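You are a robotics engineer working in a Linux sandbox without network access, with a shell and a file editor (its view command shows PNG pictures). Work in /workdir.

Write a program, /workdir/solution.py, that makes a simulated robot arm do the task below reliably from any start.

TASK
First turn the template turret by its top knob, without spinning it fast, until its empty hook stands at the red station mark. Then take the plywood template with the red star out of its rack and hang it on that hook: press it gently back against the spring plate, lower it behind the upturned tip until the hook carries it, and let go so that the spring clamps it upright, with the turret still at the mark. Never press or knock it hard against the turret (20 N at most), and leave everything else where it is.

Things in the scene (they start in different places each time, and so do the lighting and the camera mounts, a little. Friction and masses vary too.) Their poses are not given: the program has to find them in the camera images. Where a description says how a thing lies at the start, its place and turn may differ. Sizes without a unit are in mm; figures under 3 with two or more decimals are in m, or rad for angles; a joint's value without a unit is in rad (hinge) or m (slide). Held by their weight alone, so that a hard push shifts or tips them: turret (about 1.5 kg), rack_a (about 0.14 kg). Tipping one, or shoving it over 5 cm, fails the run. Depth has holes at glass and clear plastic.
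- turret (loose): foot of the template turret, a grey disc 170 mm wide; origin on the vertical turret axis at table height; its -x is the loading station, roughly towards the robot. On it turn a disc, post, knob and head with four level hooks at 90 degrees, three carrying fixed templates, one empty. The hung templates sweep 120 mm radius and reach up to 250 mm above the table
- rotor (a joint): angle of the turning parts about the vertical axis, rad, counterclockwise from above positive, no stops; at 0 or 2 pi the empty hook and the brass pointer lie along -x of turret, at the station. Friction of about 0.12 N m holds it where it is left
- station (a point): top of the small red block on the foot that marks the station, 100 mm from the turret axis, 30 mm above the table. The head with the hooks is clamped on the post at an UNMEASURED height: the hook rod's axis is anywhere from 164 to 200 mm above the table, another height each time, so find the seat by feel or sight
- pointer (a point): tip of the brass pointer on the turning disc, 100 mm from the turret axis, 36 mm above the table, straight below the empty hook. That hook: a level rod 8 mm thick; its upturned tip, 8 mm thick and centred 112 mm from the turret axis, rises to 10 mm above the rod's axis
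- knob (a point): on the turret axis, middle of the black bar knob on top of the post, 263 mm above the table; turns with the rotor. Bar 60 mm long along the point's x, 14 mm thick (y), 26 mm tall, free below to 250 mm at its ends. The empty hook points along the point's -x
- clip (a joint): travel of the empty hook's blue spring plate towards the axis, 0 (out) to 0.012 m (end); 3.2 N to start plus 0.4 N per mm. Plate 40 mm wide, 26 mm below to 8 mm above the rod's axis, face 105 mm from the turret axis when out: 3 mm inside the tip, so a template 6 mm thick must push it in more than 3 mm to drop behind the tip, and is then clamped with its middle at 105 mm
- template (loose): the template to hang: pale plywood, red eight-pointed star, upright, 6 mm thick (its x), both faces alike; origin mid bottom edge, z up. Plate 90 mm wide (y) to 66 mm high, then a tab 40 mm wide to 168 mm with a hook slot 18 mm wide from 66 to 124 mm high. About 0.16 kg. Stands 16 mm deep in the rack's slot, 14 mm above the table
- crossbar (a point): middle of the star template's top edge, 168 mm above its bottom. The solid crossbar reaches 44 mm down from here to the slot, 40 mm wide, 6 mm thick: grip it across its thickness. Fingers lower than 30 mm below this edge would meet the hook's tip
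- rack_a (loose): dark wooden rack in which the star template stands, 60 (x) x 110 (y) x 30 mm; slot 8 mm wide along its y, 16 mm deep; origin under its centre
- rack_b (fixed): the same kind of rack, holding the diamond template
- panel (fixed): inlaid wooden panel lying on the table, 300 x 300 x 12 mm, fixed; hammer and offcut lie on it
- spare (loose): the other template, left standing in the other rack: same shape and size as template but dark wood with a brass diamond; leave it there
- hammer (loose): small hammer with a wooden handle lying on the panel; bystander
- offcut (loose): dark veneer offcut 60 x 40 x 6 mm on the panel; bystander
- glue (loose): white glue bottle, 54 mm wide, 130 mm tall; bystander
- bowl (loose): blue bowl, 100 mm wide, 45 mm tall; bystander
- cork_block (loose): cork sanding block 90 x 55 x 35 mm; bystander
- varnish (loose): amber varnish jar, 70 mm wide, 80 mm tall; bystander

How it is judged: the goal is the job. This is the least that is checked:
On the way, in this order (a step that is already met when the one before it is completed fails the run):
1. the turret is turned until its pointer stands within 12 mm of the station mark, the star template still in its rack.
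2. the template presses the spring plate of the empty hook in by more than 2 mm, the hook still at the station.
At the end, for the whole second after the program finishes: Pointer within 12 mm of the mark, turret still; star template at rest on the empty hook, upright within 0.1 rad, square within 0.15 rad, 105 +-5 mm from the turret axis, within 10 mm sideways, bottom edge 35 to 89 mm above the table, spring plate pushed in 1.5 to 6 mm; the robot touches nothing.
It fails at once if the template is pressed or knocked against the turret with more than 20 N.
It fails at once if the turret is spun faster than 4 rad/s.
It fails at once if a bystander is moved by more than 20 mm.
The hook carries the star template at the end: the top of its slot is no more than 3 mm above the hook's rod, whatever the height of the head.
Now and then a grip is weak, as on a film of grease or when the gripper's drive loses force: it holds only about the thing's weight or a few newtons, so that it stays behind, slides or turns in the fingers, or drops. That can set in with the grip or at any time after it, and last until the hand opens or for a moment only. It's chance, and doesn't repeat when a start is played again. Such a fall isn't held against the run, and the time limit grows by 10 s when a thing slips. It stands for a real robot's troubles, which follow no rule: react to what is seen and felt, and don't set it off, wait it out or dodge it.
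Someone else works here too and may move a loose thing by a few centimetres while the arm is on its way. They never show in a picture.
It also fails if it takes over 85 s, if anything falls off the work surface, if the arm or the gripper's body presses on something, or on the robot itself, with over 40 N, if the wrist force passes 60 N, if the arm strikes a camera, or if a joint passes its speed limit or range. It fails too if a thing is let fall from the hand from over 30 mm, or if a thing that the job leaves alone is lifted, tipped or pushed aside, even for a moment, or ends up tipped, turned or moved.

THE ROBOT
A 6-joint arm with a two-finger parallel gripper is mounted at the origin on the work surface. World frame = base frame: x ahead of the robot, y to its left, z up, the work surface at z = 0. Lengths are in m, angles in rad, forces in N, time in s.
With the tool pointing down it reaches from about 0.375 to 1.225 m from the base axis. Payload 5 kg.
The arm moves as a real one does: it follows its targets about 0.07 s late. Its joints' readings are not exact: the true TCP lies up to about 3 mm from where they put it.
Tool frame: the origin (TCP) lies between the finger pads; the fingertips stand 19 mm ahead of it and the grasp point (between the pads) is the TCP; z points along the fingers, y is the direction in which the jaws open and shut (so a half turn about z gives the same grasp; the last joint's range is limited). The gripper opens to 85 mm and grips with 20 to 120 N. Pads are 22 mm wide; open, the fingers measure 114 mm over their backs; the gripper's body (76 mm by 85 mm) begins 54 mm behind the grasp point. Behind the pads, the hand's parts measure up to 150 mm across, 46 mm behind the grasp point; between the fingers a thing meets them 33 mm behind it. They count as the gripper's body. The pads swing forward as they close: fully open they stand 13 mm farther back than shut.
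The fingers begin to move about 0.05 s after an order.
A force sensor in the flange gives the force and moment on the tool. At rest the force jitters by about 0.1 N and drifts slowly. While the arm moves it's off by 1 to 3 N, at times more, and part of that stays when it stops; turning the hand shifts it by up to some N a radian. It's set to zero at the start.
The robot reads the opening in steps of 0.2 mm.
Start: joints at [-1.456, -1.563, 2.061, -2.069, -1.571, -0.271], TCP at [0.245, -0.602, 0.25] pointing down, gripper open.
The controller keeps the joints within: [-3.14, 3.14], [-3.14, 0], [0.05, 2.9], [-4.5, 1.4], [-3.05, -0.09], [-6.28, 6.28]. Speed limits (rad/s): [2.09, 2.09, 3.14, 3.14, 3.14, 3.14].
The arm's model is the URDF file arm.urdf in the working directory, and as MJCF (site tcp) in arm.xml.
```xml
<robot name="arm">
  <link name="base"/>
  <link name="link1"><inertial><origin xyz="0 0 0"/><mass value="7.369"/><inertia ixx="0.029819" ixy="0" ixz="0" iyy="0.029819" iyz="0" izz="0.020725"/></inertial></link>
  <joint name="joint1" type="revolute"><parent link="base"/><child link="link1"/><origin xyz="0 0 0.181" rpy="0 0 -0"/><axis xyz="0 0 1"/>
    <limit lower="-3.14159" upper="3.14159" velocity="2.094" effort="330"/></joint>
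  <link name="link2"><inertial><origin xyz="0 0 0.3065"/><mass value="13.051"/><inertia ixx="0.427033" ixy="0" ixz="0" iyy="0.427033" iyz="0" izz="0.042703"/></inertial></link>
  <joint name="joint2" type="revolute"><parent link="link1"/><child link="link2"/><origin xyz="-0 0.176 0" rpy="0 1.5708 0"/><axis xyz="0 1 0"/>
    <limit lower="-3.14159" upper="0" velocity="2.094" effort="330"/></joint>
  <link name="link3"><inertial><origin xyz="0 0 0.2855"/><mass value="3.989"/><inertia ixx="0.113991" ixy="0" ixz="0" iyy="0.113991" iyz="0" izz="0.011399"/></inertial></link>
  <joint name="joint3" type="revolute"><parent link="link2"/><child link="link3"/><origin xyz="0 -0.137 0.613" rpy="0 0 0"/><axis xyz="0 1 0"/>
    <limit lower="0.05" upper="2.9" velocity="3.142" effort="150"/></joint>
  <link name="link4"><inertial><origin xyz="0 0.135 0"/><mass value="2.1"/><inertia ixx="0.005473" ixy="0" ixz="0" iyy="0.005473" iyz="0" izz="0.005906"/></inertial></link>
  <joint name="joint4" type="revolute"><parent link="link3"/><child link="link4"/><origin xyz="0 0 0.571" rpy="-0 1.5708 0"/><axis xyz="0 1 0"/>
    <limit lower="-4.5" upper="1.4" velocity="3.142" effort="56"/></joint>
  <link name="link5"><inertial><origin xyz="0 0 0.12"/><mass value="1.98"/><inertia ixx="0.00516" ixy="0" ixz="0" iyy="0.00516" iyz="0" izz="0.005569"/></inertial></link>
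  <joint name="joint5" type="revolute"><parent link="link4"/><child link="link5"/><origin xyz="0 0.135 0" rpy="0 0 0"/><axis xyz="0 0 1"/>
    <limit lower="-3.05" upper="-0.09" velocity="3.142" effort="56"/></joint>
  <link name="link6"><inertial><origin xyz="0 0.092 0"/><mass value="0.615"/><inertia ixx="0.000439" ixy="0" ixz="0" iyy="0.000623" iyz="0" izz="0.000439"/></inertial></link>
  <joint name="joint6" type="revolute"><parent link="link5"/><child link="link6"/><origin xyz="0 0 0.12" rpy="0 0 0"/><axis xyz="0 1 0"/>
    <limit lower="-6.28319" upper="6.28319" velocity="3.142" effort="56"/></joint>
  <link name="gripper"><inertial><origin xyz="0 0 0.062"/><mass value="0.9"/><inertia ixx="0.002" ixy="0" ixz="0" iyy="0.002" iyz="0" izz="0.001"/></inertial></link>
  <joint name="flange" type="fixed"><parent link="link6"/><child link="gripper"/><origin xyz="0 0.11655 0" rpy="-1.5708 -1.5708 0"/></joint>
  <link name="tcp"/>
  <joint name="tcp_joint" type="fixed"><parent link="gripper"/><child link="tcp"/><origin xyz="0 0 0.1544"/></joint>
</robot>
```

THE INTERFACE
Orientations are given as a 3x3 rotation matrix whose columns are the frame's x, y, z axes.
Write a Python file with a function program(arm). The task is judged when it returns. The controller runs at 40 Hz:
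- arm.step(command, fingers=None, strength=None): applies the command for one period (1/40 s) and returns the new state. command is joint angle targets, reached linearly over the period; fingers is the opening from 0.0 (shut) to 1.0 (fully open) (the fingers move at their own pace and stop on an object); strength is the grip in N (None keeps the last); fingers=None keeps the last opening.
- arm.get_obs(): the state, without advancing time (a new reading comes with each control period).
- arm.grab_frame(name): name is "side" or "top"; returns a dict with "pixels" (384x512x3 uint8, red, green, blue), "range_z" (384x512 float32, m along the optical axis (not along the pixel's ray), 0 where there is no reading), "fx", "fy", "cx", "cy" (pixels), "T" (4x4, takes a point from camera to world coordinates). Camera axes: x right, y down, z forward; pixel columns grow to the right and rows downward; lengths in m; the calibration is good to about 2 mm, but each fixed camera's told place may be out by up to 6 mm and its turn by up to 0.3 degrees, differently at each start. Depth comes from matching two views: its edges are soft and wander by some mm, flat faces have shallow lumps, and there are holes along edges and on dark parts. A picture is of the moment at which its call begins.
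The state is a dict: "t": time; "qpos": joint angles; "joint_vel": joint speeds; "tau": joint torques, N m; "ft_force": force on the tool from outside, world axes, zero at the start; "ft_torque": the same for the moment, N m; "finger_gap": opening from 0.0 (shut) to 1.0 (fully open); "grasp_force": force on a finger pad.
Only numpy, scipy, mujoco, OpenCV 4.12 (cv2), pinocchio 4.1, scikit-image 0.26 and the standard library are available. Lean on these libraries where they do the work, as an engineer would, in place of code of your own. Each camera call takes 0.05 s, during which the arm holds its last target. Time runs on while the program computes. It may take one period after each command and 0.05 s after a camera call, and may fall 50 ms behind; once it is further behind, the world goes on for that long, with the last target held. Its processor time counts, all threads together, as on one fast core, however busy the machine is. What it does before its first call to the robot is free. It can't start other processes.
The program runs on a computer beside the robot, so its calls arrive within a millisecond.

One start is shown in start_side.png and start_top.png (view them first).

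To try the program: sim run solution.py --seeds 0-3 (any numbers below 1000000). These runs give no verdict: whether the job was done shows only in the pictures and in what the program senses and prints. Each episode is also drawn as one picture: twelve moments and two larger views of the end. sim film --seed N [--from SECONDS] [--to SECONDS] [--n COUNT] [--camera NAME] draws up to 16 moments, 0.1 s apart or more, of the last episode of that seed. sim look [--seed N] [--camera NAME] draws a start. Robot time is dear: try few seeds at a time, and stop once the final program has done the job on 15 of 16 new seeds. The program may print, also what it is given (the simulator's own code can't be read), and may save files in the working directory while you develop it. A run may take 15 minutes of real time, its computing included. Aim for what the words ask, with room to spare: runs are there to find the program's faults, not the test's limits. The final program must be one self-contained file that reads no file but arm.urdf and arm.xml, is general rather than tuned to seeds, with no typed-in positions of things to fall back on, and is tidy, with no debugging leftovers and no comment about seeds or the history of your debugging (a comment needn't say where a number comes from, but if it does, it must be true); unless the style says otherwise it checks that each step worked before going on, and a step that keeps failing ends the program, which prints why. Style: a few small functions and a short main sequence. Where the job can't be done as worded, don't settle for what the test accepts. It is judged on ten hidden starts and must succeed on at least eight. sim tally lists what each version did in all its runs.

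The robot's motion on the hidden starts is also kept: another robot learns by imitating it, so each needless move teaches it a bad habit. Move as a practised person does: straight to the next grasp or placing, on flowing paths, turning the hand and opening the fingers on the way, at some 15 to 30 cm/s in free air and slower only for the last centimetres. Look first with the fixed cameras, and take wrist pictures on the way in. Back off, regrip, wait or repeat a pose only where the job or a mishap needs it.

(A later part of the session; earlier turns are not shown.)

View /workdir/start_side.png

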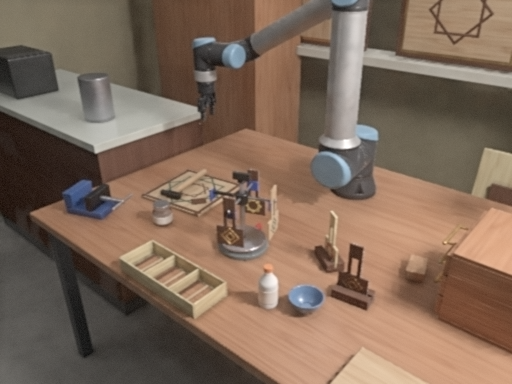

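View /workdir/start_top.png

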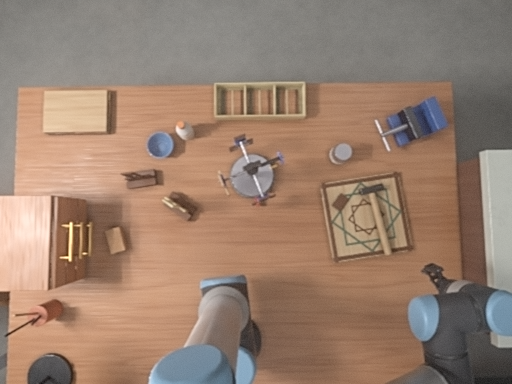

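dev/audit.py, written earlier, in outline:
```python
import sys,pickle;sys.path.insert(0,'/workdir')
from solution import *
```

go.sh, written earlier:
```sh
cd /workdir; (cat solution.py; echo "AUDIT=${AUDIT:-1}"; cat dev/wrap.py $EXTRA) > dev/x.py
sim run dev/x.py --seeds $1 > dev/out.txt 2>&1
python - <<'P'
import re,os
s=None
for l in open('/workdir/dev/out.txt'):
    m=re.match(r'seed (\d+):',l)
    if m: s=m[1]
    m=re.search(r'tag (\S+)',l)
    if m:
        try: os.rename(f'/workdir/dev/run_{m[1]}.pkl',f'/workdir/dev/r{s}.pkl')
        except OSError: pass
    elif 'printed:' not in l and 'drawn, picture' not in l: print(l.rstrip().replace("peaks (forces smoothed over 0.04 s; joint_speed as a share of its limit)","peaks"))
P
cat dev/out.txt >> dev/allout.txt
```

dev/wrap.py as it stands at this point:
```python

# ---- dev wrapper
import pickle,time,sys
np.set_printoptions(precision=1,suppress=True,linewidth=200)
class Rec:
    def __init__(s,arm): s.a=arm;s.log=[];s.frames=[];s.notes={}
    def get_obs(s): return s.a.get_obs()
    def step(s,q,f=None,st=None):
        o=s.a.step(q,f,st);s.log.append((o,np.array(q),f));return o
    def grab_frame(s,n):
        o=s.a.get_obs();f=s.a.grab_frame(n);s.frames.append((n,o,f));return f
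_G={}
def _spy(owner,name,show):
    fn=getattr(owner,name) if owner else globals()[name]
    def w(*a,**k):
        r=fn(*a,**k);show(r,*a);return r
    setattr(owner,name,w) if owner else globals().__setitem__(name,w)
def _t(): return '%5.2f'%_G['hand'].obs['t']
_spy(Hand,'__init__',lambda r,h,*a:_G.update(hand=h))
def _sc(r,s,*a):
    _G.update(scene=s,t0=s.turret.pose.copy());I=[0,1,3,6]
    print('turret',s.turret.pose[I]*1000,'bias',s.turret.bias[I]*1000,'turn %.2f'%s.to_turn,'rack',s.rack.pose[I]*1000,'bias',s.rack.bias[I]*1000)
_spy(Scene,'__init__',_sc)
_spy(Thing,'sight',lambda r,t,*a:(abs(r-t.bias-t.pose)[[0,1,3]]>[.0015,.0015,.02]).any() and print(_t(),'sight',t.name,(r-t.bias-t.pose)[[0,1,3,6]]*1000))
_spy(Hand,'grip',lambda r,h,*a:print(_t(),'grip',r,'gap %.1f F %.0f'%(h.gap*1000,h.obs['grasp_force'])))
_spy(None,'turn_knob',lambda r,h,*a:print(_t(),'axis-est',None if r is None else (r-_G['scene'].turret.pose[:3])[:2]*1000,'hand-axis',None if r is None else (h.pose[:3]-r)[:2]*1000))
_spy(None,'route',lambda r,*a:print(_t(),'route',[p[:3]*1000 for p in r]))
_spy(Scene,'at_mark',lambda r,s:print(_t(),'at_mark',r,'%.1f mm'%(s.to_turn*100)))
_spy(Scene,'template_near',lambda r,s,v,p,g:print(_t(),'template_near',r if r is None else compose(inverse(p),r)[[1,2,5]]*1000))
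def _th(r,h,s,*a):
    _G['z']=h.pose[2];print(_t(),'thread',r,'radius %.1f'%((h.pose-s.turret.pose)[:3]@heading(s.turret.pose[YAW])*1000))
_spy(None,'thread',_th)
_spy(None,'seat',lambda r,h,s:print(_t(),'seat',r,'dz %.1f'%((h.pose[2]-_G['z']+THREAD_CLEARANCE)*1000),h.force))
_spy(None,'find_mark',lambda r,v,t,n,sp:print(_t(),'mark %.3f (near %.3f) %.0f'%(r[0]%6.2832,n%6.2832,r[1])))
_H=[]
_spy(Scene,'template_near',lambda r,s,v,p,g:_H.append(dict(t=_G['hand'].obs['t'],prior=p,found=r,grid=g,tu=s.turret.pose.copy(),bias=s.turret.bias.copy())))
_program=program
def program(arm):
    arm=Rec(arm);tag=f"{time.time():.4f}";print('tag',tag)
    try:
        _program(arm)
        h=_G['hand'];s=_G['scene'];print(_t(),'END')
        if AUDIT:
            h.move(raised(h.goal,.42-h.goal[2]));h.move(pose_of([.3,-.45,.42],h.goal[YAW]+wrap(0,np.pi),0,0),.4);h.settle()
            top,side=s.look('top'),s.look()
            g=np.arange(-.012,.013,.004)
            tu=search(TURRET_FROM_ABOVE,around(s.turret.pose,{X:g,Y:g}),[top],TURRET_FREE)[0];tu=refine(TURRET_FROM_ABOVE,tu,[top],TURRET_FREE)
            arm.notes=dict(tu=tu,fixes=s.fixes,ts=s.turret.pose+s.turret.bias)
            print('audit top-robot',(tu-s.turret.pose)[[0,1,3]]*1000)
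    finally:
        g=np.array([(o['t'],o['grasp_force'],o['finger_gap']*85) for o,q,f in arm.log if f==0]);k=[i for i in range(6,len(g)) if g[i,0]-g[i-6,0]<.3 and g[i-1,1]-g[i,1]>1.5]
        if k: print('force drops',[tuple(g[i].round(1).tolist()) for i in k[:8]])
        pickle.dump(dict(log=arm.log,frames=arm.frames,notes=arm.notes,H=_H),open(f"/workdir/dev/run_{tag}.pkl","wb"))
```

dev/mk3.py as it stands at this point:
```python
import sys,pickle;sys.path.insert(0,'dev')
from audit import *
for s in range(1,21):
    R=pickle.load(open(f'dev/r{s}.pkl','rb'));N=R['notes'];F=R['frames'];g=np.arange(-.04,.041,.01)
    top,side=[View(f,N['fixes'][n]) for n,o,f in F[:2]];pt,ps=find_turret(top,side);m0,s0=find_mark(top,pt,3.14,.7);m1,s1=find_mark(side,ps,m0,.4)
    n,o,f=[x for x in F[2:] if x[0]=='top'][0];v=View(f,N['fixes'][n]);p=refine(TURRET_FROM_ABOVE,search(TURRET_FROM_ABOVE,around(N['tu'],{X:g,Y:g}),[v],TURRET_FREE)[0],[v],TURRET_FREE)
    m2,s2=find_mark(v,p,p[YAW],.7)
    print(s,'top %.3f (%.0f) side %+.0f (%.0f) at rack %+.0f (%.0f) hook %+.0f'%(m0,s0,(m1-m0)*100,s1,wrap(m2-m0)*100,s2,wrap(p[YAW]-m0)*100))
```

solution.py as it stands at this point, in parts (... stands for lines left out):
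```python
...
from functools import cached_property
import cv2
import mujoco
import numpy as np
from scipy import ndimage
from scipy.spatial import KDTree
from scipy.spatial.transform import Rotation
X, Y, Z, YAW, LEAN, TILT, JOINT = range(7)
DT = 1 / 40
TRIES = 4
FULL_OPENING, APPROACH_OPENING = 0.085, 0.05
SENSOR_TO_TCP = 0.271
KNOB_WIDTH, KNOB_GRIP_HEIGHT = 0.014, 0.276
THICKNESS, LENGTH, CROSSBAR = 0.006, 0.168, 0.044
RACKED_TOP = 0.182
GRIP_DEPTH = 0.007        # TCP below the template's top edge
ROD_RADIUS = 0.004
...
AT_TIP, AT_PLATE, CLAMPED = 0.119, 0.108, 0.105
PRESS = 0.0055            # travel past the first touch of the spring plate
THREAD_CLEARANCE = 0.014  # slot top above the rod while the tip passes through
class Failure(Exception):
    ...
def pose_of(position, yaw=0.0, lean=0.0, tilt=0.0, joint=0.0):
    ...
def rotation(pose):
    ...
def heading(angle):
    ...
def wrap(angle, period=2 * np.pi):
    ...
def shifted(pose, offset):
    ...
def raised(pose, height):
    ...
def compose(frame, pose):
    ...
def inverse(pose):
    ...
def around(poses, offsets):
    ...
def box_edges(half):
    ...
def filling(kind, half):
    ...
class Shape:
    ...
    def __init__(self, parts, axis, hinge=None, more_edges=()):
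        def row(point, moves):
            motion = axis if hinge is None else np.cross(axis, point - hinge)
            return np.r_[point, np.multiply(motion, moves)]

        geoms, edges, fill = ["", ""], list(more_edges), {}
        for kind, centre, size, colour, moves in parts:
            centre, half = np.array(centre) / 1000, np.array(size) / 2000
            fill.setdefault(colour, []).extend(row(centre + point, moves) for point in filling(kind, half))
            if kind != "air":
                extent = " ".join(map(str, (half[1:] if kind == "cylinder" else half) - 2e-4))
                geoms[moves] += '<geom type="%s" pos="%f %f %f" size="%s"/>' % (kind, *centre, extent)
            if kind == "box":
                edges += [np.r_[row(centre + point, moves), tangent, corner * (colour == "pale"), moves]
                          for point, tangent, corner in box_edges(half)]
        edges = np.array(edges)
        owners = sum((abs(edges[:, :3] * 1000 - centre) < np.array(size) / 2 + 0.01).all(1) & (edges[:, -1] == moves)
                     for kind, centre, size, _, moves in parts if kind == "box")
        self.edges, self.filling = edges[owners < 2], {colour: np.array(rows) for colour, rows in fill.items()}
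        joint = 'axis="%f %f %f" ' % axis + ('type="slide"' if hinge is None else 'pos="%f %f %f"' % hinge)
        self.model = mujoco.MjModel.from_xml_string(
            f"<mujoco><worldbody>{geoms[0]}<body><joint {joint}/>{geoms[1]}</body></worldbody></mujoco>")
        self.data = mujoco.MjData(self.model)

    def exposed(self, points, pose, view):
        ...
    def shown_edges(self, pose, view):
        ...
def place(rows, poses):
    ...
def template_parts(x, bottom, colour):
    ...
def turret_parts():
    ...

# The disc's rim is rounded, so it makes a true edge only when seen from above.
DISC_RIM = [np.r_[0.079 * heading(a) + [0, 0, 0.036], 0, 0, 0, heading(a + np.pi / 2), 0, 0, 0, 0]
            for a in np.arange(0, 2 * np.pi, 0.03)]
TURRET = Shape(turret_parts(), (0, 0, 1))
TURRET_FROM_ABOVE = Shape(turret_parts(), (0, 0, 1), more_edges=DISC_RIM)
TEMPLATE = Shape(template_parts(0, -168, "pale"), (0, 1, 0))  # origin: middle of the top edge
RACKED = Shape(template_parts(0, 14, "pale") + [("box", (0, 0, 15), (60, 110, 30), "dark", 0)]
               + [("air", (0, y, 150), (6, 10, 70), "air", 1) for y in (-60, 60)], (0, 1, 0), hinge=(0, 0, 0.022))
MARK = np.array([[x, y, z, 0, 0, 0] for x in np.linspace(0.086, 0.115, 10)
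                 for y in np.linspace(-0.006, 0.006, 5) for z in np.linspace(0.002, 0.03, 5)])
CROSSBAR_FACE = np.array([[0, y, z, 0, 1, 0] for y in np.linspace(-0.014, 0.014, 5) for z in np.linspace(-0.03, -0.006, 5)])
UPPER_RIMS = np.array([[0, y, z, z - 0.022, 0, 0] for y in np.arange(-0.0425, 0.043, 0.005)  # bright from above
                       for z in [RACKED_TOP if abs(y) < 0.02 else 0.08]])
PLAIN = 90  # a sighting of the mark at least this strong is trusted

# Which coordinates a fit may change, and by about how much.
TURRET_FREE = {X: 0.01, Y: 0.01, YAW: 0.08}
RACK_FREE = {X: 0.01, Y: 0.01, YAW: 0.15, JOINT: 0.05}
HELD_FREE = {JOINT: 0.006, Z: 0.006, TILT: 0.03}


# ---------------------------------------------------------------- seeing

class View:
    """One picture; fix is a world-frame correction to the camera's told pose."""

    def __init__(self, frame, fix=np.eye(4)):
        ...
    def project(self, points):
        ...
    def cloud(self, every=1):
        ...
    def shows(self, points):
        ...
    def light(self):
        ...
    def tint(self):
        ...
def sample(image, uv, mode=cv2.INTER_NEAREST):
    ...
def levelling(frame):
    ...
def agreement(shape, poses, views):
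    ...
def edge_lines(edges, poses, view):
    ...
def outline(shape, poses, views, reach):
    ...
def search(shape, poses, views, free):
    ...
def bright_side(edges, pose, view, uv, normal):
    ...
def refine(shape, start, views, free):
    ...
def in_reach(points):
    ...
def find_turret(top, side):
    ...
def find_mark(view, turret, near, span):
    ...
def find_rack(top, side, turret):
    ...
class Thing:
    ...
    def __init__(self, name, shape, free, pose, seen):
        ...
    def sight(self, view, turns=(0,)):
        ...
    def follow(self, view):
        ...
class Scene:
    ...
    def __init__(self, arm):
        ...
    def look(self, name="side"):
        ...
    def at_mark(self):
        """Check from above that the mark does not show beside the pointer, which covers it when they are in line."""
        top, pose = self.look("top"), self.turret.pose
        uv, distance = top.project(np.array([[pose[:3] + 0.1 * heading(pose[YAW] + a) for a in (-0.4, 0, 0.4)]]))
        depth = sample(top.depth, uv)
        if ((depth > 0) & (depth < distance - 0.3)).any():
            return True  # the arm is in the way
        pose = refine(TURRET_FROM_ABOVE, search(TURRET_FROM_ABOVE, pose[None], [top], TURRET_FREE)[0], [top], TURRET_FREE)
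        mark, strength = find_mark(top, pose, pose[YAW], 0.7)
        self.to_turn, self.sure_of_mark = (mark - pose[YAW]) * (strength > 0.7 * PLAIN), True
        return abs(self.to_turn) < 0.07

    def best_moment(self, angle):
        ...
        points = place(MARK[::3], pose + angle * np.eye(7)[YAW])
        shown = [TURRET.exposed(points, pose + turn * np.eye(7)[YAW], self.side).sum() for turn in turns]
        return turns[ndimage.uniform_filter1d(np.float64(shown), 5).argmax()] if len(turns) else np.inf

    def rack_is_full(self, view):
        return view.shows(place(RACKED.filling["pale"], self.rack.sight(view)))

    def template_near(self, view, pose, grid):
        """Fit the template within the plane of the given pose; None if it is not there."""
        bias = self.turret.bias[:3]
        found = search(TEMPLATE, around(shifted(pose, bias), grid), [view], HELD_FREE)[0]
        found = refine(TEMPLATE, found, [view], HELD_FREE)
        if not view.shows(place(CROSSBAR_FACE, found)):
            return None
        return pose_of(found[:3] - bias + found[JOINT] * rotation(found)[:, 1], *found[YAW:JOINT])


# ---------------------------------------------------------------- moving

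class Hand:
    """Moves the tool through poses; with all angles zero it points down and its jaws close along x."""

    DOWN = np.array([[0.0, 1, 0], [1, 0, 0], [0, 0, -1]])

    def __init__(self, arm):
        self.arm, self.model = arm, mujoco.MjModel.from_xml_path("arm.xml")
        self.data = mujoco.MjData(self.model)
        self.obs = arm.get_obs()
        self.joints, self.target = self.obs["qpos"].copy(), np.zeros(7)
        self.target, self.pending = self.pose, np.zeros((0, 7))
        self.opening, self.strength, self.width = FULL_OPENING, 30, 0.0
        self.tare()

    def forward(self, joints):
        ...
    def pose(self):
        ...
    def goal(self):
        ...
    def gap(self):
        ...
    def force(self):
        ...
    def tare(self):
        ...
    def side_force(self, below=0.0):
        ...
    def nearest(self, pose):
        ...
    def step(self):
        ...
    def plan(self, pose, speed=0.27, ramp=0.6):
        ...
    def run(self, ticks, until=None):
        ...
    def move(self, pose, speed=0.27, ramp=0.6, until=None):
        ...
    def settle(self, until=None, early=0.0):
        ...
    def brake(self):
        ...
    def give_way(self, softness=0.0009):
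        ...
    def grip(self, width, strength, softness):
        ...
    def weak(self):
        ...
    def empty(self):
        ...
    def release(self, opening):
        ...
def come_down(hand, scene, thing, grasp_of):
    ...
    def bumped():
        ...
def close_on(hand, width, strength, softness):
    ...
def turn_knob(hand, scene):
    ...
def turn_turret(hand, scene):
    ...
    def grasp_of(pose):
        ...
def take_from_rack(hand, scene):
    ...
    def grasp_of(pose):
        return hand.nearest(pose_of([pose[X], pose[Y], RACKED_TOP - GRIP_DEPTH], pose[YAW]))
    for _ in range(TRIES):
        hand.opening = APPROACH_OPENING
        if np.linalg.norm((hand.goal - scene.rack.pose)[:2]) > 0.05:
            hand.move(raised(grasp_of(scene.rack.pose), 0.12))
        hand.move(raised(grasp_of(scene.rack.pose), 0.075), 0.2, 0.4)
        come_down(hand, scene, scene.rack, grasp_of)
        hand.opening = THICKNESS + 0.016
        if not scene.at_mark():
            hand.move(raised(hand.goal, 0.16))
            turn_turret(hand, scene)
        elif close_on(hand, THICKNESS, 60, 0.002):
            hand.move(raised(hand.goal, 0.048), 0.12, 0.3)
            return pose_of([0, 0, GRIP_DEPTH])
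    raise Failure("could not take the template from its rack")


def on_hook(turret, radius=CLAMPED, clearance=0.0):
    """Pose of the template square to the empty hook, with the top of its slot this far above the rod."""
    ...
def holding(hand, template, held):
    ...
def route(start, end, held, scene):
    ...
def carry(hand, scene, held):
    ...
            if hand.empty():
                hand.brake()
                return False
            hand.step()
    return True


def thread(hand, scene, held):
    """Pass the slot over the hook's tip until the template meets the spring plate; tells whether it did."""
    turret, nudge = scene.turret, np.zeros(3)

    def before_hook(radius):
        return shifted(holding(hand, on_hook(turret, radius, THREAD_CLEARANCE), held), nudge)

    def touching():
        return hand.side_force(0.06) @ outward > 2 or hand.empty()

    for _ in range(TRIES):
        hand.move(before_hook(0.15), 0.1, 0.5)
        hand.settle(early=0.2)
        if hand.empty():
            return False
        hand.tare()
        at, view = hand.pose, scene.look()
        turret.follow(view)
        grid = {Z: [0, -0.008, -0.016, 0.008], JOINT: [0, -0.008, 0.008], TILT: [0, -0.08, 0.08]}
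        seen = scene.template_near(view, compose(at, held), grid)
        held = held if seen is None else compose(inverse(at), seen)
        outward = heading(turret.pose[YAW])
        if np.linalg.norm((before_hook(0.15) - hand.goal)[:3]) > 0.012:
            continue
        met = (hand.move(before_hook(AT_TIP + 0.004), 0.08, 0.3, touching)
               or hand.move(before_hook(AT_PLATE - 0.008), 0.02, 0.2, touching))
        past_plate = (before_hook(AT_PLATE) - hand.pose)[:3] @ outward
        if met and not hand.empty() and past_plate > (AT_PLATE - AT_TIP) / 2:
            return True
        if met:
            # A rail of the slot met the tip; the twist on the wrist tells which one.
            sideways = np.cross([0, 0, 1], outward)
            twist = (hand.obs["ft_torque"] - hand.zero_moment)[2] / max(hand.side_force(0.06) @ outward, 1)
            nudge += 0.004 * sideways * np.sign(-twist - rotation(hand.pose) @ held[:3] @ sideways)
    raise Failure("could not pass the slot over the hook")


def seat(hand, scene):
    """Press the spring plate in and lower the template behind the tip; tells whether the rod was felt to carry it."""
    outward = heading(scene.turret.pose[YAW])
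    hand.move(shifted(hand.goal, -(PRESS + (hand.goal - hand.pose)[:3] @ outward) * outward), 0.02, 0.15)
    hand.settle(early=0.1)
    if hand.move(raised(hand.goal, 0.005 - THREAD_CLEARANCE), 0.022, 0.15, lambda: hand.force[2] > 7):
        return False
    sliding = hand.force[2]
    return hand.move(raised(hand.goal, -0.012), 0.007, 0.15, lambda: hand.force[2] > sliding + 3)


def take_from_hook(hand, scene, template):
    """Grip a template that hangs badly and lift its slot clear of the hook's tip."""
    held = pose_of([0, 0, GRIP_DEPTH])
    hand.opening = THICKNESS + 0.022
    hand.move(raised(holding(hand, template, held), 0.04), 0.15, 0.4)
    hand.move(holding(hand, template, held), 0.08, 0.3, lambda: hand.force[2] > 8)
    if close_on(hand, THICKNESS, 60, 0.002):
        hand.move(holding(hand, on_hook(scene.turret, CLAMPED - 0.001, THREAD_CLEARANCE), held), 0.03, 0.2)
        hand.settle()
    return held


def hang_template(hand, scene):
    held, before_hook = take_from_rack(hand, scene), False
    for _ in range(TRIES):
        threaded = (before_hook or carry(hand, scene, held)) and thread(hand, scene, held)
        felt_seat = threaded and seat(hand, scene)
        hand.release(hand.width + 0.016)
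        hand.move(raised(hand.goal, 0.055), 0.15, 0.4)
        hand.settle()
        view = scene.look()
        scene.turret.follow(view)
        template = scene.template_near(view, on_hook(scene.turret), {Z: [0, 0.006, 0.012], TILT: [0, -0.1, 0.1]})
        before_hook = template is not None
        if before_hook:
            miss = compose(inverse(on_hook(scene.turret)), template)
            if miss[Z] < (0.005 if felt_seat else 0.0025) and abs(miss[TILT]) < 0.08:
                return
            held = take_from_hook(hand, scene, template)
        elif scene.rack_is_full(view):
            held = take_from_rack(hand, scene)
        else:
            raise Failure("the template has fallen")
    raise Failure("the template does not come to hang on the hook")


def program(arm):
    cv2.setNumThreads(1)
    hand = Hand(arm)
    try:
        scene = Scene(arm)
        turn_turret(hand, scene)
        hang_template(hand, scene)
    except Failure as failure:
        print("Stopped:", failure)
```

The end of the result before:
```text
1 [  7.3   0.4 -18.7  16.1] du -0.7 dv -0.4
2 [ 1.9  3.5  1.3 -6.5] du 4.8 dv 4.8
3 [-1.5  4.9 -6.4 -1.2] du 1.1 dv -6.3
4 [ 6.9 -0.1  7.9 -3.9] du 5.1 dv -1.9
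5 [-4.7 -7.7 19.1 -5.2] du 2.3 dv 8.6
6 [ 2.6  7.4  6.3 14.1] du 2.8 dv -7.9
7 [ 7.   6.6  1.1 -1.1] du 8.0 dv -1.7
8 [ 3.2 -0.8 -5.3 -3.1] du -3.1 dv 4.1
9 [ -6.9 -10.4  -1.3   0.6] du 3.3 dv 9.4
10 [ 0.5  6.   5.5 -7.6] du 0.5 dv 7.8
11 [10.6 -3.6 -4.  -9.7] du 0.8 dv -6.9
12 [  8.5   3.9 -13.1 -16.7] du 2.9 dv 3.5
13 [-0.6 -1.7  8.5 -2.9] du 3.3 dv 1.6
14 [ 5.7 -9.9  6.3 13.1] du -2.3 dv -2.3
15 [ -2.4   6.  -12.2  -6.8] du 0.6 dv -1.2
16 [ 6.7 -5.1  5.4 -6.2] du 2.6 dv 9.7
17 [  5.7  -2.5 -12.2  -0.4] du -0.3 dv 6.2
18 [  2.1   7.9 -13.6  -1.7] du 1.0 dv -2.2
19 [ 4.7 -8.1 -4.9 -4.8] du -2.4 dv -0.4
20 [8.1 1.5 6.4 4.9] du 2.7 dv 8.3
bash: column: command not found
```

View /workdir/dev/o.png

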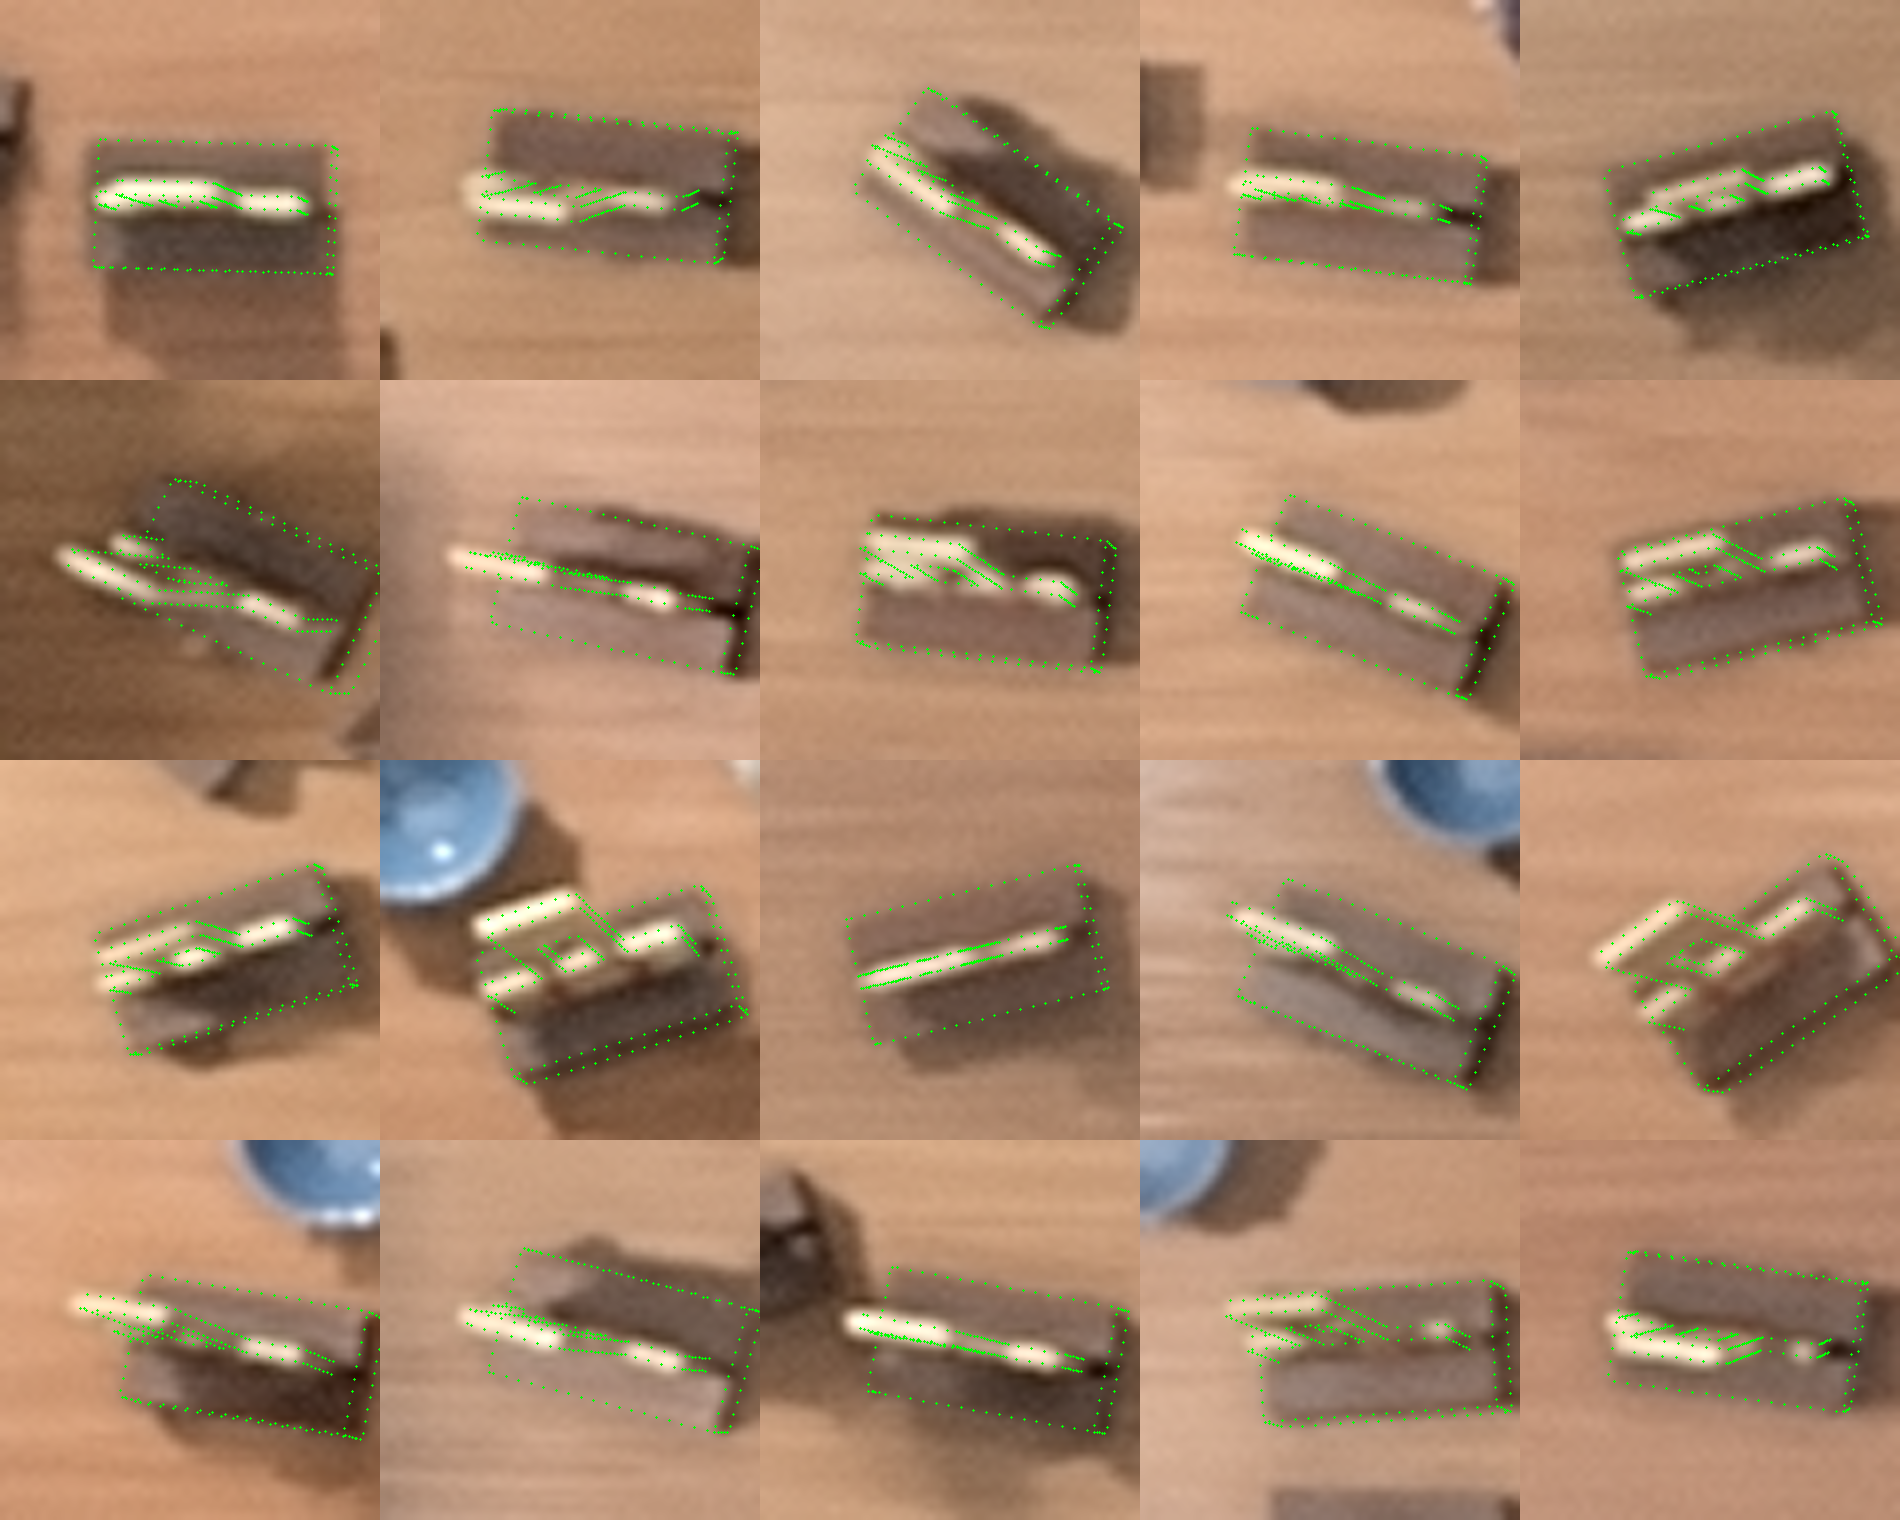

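```bash
cd /workdir; python - <<'E'
s=open('solution.py').read()
def rep(a,b):
    global s
    assert a in s,a
    s=s.replace(a,b)
rep("return abs(self.to_turn) < 0.07","return abs(self.to_turn) < 0.085")
rep("(strength > 0.7 * PLAIN)","(strength > PLAIN)")
a=s.index('    def template_near'); b=s.index("# ---------------------------------------------------------------- moving")
s=s[:a]+'''    def template_near(self, view, pose, shape, free, grid):
        """Fit the template about a pose near the hook, measured against the turret; None if it is not there."""
        bias = self.turret.bias
        view.screens = [(TURRET, self.turret.pose + bias)]
        found = search(shape, around(shifted(pose, bias[:3]), grid), [view], free)[0]
        found = refine(shape, found, [view], free)
        if not view.shows(place(CROSSBAR_FACE * [1, 1, 1, 0, 0, 0] + np.r_[0, 0, 0, shape.axis], found)):
            return None
        return pose_of(found[:3] - bias[:3] + found[JOINT] * rotation(found) @ shape.axis, *found[YAW:JOINT])

    def template_in_hand(self, view, at, held):
        """Measure how the template sits in the hand, which is at this pose; it can only shift and turn along the pads."""
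        edgewise = abs(np.sin(held[YAW])) > 0.7
        shape, swing = (TEMPLATE_EDGEWISE, LEAN) if edgewise else (TEMPLATE, TILT)
        expected, slides = compose(at, held), {JOINT: 0.006, Z: 0.006}
        grid = {Z: [0, -0.008, -0.016, 0.008], JOINT: [0, -0.008, 0.008]}
        swings = np.arange(-0.4, 0.41, 0.05) if edgewise else [0, -0.08, 0.08]
        found = self.template_near(view, expected, shape, slides | {swing: 0.03}, grid | {swing: swings})
        if found is not None and abs(found[swing] - expected[swing]) < 0.05 and not edgewise:
            found = self.template_near(view, np.r_[found[:YAW], expected[YAW:]], shape, slides, {})
        return held if found is None else compose(inverse(at), found)


'''+s[b:]
rep("        self.data = mujoco.MjData(self.model)\n\n    def exposed","        self.data, self.axis = mujoco.MjData(self.model), axis\n\n    def exposed")
rep("HELD_FREE = {JOINT: 0.006, Z: 0.006, TILT: 0.03}\n","")
rep("RACKED = Shape(","TEMPLATE_EDGEWISE = Shape(template_parts(0, -168, \"pale\"), (1, 0, 0))\nRACKED = Shape(")
rep('''        elif close_on(hand, THICKNESS, 60, 0.002):
            hand.move(raised(hand.goal, 0.048), 0.12, 0.3)
            return pose_of([0, 0, GRIP_DEPTH])
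''','''        elif close_on(hand, THICKNESS, 60, 0.002):
            in_slot = hand.goal
            if not hand.move(raised(in_slot, 0.048), 0.12, 0.3, hand.weak):
                return BY_THE_CROSSBAR
            if not hand.empty():
                hand.move(in_slot, 0.04, 0.15, lambda: hand.force[2] > 4) or hand.settle()
        hand.release(APPROACH_OPENING)
''')
rep("# Which coordinates","BY_THE_CROSSBAR = pose_of([0, 0, GRIP_DEPTH])  # the template's pose in the hand\n\n# Which coordinates")
a=s.index('def thread'); b=s.index('def program')
s=s[:a]+'''def thread(hand, scene, held):
    """Pass the slot over the hook's tip until the template meets the spring plate.

    Returns how the template sits in the hand, or None if it has been lost."""
    turret, nudge = scene.turret, np.zeros(3)

    def before_hook(radius):
        return holding(hand, shifted(on_hook(turret, radius, THREAD_CLEARANCE), nudge), held)

    def push():
        return hand.side_force(0.06) @ heading(turret.pose[YAW])

    def touching():
        return push() > 2 or hand.empty()

    for _ in range(TRIES + 1):
        hand.move(before_hook(0.15), 0.1, 0.5)
        hand.settle(early=0.2)
        if hand.empty():
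            return None
        hand.tare()
        at, view = hand.pose, scene.look()
        turret.follow(view)
        held, outward = scene.template_in_hand(view, at, held), heading(turret.pose[YAW])
        if np.linalg.norm((before_hook(0.15) - hand.goal)[:3]) > 0.015:
            continue
        met = (hand.move(before_hook(AT_TIP + 0.004), 0.08, 0.3, touching)
               or hand.move(before_hook(AT_PLATE - 0.008), 0.02, 0.2, touching))
        if hand.empty():
            return None
        early = (hand.pose - before_hook(AT_PLATE))[:3] @ outward
        if met and early < (AT_TIP - AT_PLATE) / 2:
            return compose(inverse(hand.pose), on_hook(turret, AT_PLATE, THREAD_CLEARANCE))
        if met:  # a rail of the slot has met the tip; the twist on the wrist tells which one
            sideways = np.cross([0, 0, 1], outward)
            contact = -(hand.obs["ft_torque"] - hand.zero_moment)[2] / push()
            nudge += 0.004 * sideways * np.sign(contact - rotation(hand.pose) @ held[:3] @ sideways)
    raise Failure("could not pass the slot over the hook")


def seat(hand, scene, held, clearance):
    """Press the spring plate in and lower the template behind the tip; tells whether the rod was felt to carry it."""
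    def pressed(height):
        return holding(hand, on_hook(scene.turret, AT_PLATE - PRESS, height), held)
    hand.move(pressed(clearance), 0.02, 0.15, lambda: np.linalg.norm(hand.side_force(0.06)) > 9)
    hand.settle(early=0.1)
    if hand.move(pressed(0.005), 0.022, 0.15, lambda: hand.force[2] > 7):
        return False
    sliding = hand.force[2]
    return hand.move(pressed(-0.007), 0.007, 0.15, lambda: hand.force[2] > sliding + 3)


def reseat(hand, scene, height):
    """Grip a template that hangs too high on the hook, and seat it."""
    pose = holding(hand, on_hook(scene.turret, CLAMPED + 0.001, height), BY_THE_CROSSBAR)
    hand.opening = THICKNESS + 0.02
    hand.move(raised(pose, 0.04), 0.15, 0.4)
    hand.tare()
    if hand.move(pose, 0.06, 0.3, lambda: hand.force[2] > 6) or not close_on(hand, THICKNESS, 60, 0.0):
        return False
    return seat(hand, scene, BY_THE_CROSSBAR, max(height, 0.005) + 0.003)


def let_go(hand, scene):
    """Open, rise and look; returns the picture and how high the template hangs above its seat, None if it is not there."""
    hand.release(hand.width + 0.016)
    hand.move(raised(hand.goal, 0.055), 0.15, 0.4)
    hand.settle()
    view = scene.look()
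    scene.turret.follow(view)
    seated = on_hook(scene.turret)
    found = scene.template_near(view, seated, TEMPLATE, {JOINT: 0.004, Z: 0.004}, {Z: [0, 0.006, 0.012]})
    return view, None if found is None else found[Z] - seated[Z]


def hang(hand, scene, held):
    held = thread(hand, scene, held) if carry(hand, scene, held) else None
    return held is not None and seat(hand, scene, held, THREAD_CLEARANCE)


def hang_template(hand, scene):
    felt_seat = hang(hand, scene, take_from_rack(hand, scene))
    for _ in range(TRIES):
        view, height = let_go(hand, scene)
        if height is None:
            held = take_from_rack(hand, scene) if scene.rack_is_full(view) else pick_up_fallen(hand, scene)
            felt_seat = hang(hand, scene, held)
        elif height > (0.005 if felt_seat else 0.0025):
            felt_seat = reseat(hand, scene, height)
        else:
            return
    raise Failure("the template does not come to hang on the hook")


def pick_up_fallen(hand, scene):
    raise Failure("the template has fallen")


'''+s[b:]
open('solution.py','w').write(s)
w=open('dev/wrap.py').read()
w=w.replace("r,s,v,p,g:print","r,s,v,p,*a:print").replace("[[1,2,5]]*1000","[[0,1,2,4,5]]*1000").replace("r,s,v,p,g:_H","r,s,v,p,*g:_H").replace("lambda r,h,s:print(_t(),'seat'","lambda r,h,s,*a:print(_t(),'seat'").replace("'thread',r,","'thread',r is not None,")
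open('dev/wrap.py','w').write(w)
E
cat > dev/drop.py <<'E'
_carry=carry;_step=Rec.step
def carry(hand,scene,held):
    if 'drop' not in _G:
        rng=np.random.default_rng(int(abs(_G['t0'][0])*1e3)//3);_G['drop']=hand.obs['t']+rng.uniform(*DROP);print('forced drop at %.2f'%_G['drop'])
    return _carry(hand,scene,held)
def _s(s,q,f=None,st=None):
    if 0<_G['hand'].obs['t']-_G.get('drop',99)<.15: f=8/85
    return _step(s,q,f,st)
Rec.step=_s
DROP=(0.1,2.2)
E
EXTRA=dev/drop.py bash dev/go.sh 21-28 | grep -v "route\|axis-est\|audit\|END\|mark"
cat > dev/fall.py <<'E'
import sys,pickle;sys.path.insert(0,'dev')
from audit import *
T=[]
for s in sys.argv[1:]:
    R=pickle.load(open(f'dev/r{s}.pkl','rb'));top,side=[View(f,R['notes']['fixes'][n]) for n,o,f in R['frames'][-2:]]
    T.append(np.vstack([crop(top,[.5,.08,0],85,470),crop(side,[.5,.08,.05],100,470)]));cv2.putText(T[-1],s,(5,25),0,.8,(0,0,0),2)
T+=[T[0]*0]*(-len(T)%4)
cv2.imwrite('dev/o.png',np.vstack([np.hstack(T[i:i+4]) for i in range(0,len(T),4)]))
E
python dev/fall.py $(seq 21 28)
```

View /workdir/dev/o.png

```text
seed 21: ran (18.7 s, 0.25 s of it while the program computed)
  peaks: {'wrist_N': 6.33, 'joint_speed': 0.47}
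    turret [ 583.4 -118.   288.7  206.7] bias [2.7 1.8 4.6 0. ] turn 2.66 rack [547.6 383.9 248.1   9.3] bias [-4.6 -5.  12.4 -6.5]
     4.50 grip True gap 13.1 F 31
    11.50 grip True gap 4.7 F 59
    forced drop at 13.84
    14.35 thread False radius 152.7
    15.25 template_near None
    15.25 sight template's rack [ -1.2   3.  -17.5 -72.8]
    Stopped: the template has fallen
seed 22: ran (25.17 s, 0.24 s of it while the program computed)
  peaks: {'wrist_N': 9.63, 'joint_speed': 0.46}
    turret [ 554.  -135.3 2006.4  182.2] bias [ 2.3 -1.8  1.   0. ] turn 1.36 rack [ 522.1  229.5 -328.8   -8.2] bias [-2.2 -2.4  4.6  5.4]
     4.79 grip True gap 13.1 F 31
     6.44 sight turret [ 1.9 -0.1  0.4  0. ]
    10.47 grip False gap 5.6 F 22
    11.19 grip True gap 4.7 F 59
    forced drop at 11.73
    13.17 template_near None
    13.17 sight template's rack [  0.5  -2.8 -13.3   5.7]
    14.17 sight template's rack [  0.5  -2.7 -16.6  -1.9]
    14.82 sight template's rack [  0.6  -2.8 -23.2  -6.9]
    15.84 grip True gap 4.7 F 59
    18.47 template_near [-0.  -7.7  5.4  0.   2.8]
    18.47 template_near [ 0.   0.4 -0.4  0.  -0. ]
    19.82 thread True radius 107.5
    20.77 seat True dz 4.3 [-7.1 -0.2  6.1]
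    21.67 template_near [-0.  -0.8  1.5  0.   0. ]
    force drops [(10.4, 28.6, 5.4), (10.5, 21.7, 5.6)]
seed 23: ran (29.57 s, 0.28 s of it while the program computed)
  peaks: {'wrist_N': 6.72, 'joint_speed': 0.47}; upsets: ['turret was moved 27 mm at 3.5 s']
    turret [545.  -71.  399.  192.5] bias [6.  0.2 6.2 0. ] turn 2.56 rack [519.  425.5 -10.6  -2.2] bias [ 2.2 -2.1 -0.   2.4]
     3.77 sight turret [20.9 16.1 19.2  0. ]
     6.47 grip True gap 13.1 F 31
    16.80 grip True gap 13.1 F 30
    22.20 grip True gap 4.7 F 59
    forced drop at 24.38
    25.05 thread False radius 152.5
    25.95 template_near None
    Stopped: the template has fallen
seed 24: ran (20.43 s, 0.23 s of it while the program computed)
  peaks: {'wrist_N': 6.56, 'joint_speed': 0.47}; upsets: ['turret was moved 35 mm at 3.4 s']
    turret [ 535.5 -144.8  227.8  185.4] bias [ 4.4 -4.8  7.2  0. ] turn 2.94 rack [539.1 383.1  25.2   5.2] bias [ 1.8 -8.4 12.1 -6.1]
     2.83 sight turret [-1.2 -1.7  3.   0. ]
     3.48 sight turret [-32.2 -15.3   4.1   0. ]
     5.93 grip True gap 13.1 F 30
    13.23 grip True gap 4.7 F 59
    forced drop at 15.36
    16.78 template_near None
    16.78 sight template's rack [ -0.5   6.9  -0.7 -91.7]
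    Stopped: the template has fallen
seed 25: ran (17.51 s, 0.18 s of it while the program computed)
  peaks: {'wrist_N': 6.07, 'joint_speed': 0.61}
    turret [ 532.1 -170.  4083.   175.4] bias [1.5 5.2 1.5 0. ] turn -0.99 rack [582.3 403.7 313.8   3.7] bias [ 0.7  5.  -6.2 -8.1]
     4.28 grip True gap 13.1 F 31
     5.68 sight turret [-1.6  0.   5.8  0. ]
    10.33 grip True gap 4.7 F 59
    forced drop at 11.85
    13.28 template_near None
    Stopped: the template has fallen
seed 26: ran (24.89 s, 0.17 s of it while the program computed)
  peaks: {'wrist_N': 9.03, 'joint_speed': 0.52}
    turret [ 504.8 -119.  1380.5  183.3] bias [ 4.9 -3.3  3.3  0. ] turn 1.90 rack [ 452.6  244.8 -384.5  -18.1] bias [-0.6 -4.9  3.2  9.4]
     4.37 grip True gap 13.1 F 32
     6.37 sight turret [  1.8  -0.5 -13.1   0. ]
    13.32 grip True gap 13.1 F 30
    18.52 grip True gap 4.7 F 58
    forced drop at 19.58
    21.02 template_near None
    21.02 sight template's rack [  10.4   -4.2 -220.6   27. ]
    Stopped: the template has fallen
seed 27: stopped at 3.73 s: the force at the wrist passed 60 N (3.73 s, 0.18 s of it while the program computed)
  peaks: {'wrist_N': 64.07, 'joint_speed': 0.24}; upsets: ['turret was moved 32 mm at 3.6 s']
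    turret [ 619.   -55.3 1682.2  193.8] bias [-3.9 -2.6 -2.9  0. ] turn 1.39 rack [476.2 294.6   6.4 -12.9] bias [-4.5 -1.9  4.4 -9.6]
seed 28: ran (17.23 s, 0.13 s of it while the program computed)
  peaks: {'wrist_N': 6.93, 'joint_speed': 0.66}
    turret [ 667.9  -79.  4127.5  181.8] bias [5.9 3.4 5.8 0. ] turn -1.17 rack [447.7 306.4  -9.1   1.2] bias [  2.   -1.2 -17.9  -1.4]
     4.78 grip True gap 13.1 F 31
    10.43 grip True gap 4.7 F 59
    forced drop at 11.75
    13.18 template_near None
    13.18 sight template's rack [  0.7   4.7  18.8 -15.6]
    Stopped: the template has fallen
    force drops [(11.9, 0.0, 8.0)]
8 run
Traceback (most recent call last):
  File "/workdir/dev/fall.py", line 5, in <module>
    R=pickle.load(open(f'dev/r{s}.pkl','rb'));top,side=[View(f,R['notes']['fixes'][n]) for n,o,f in R['frames'][-2:]]
ModuleNotFoundError: No module named 'program'
```

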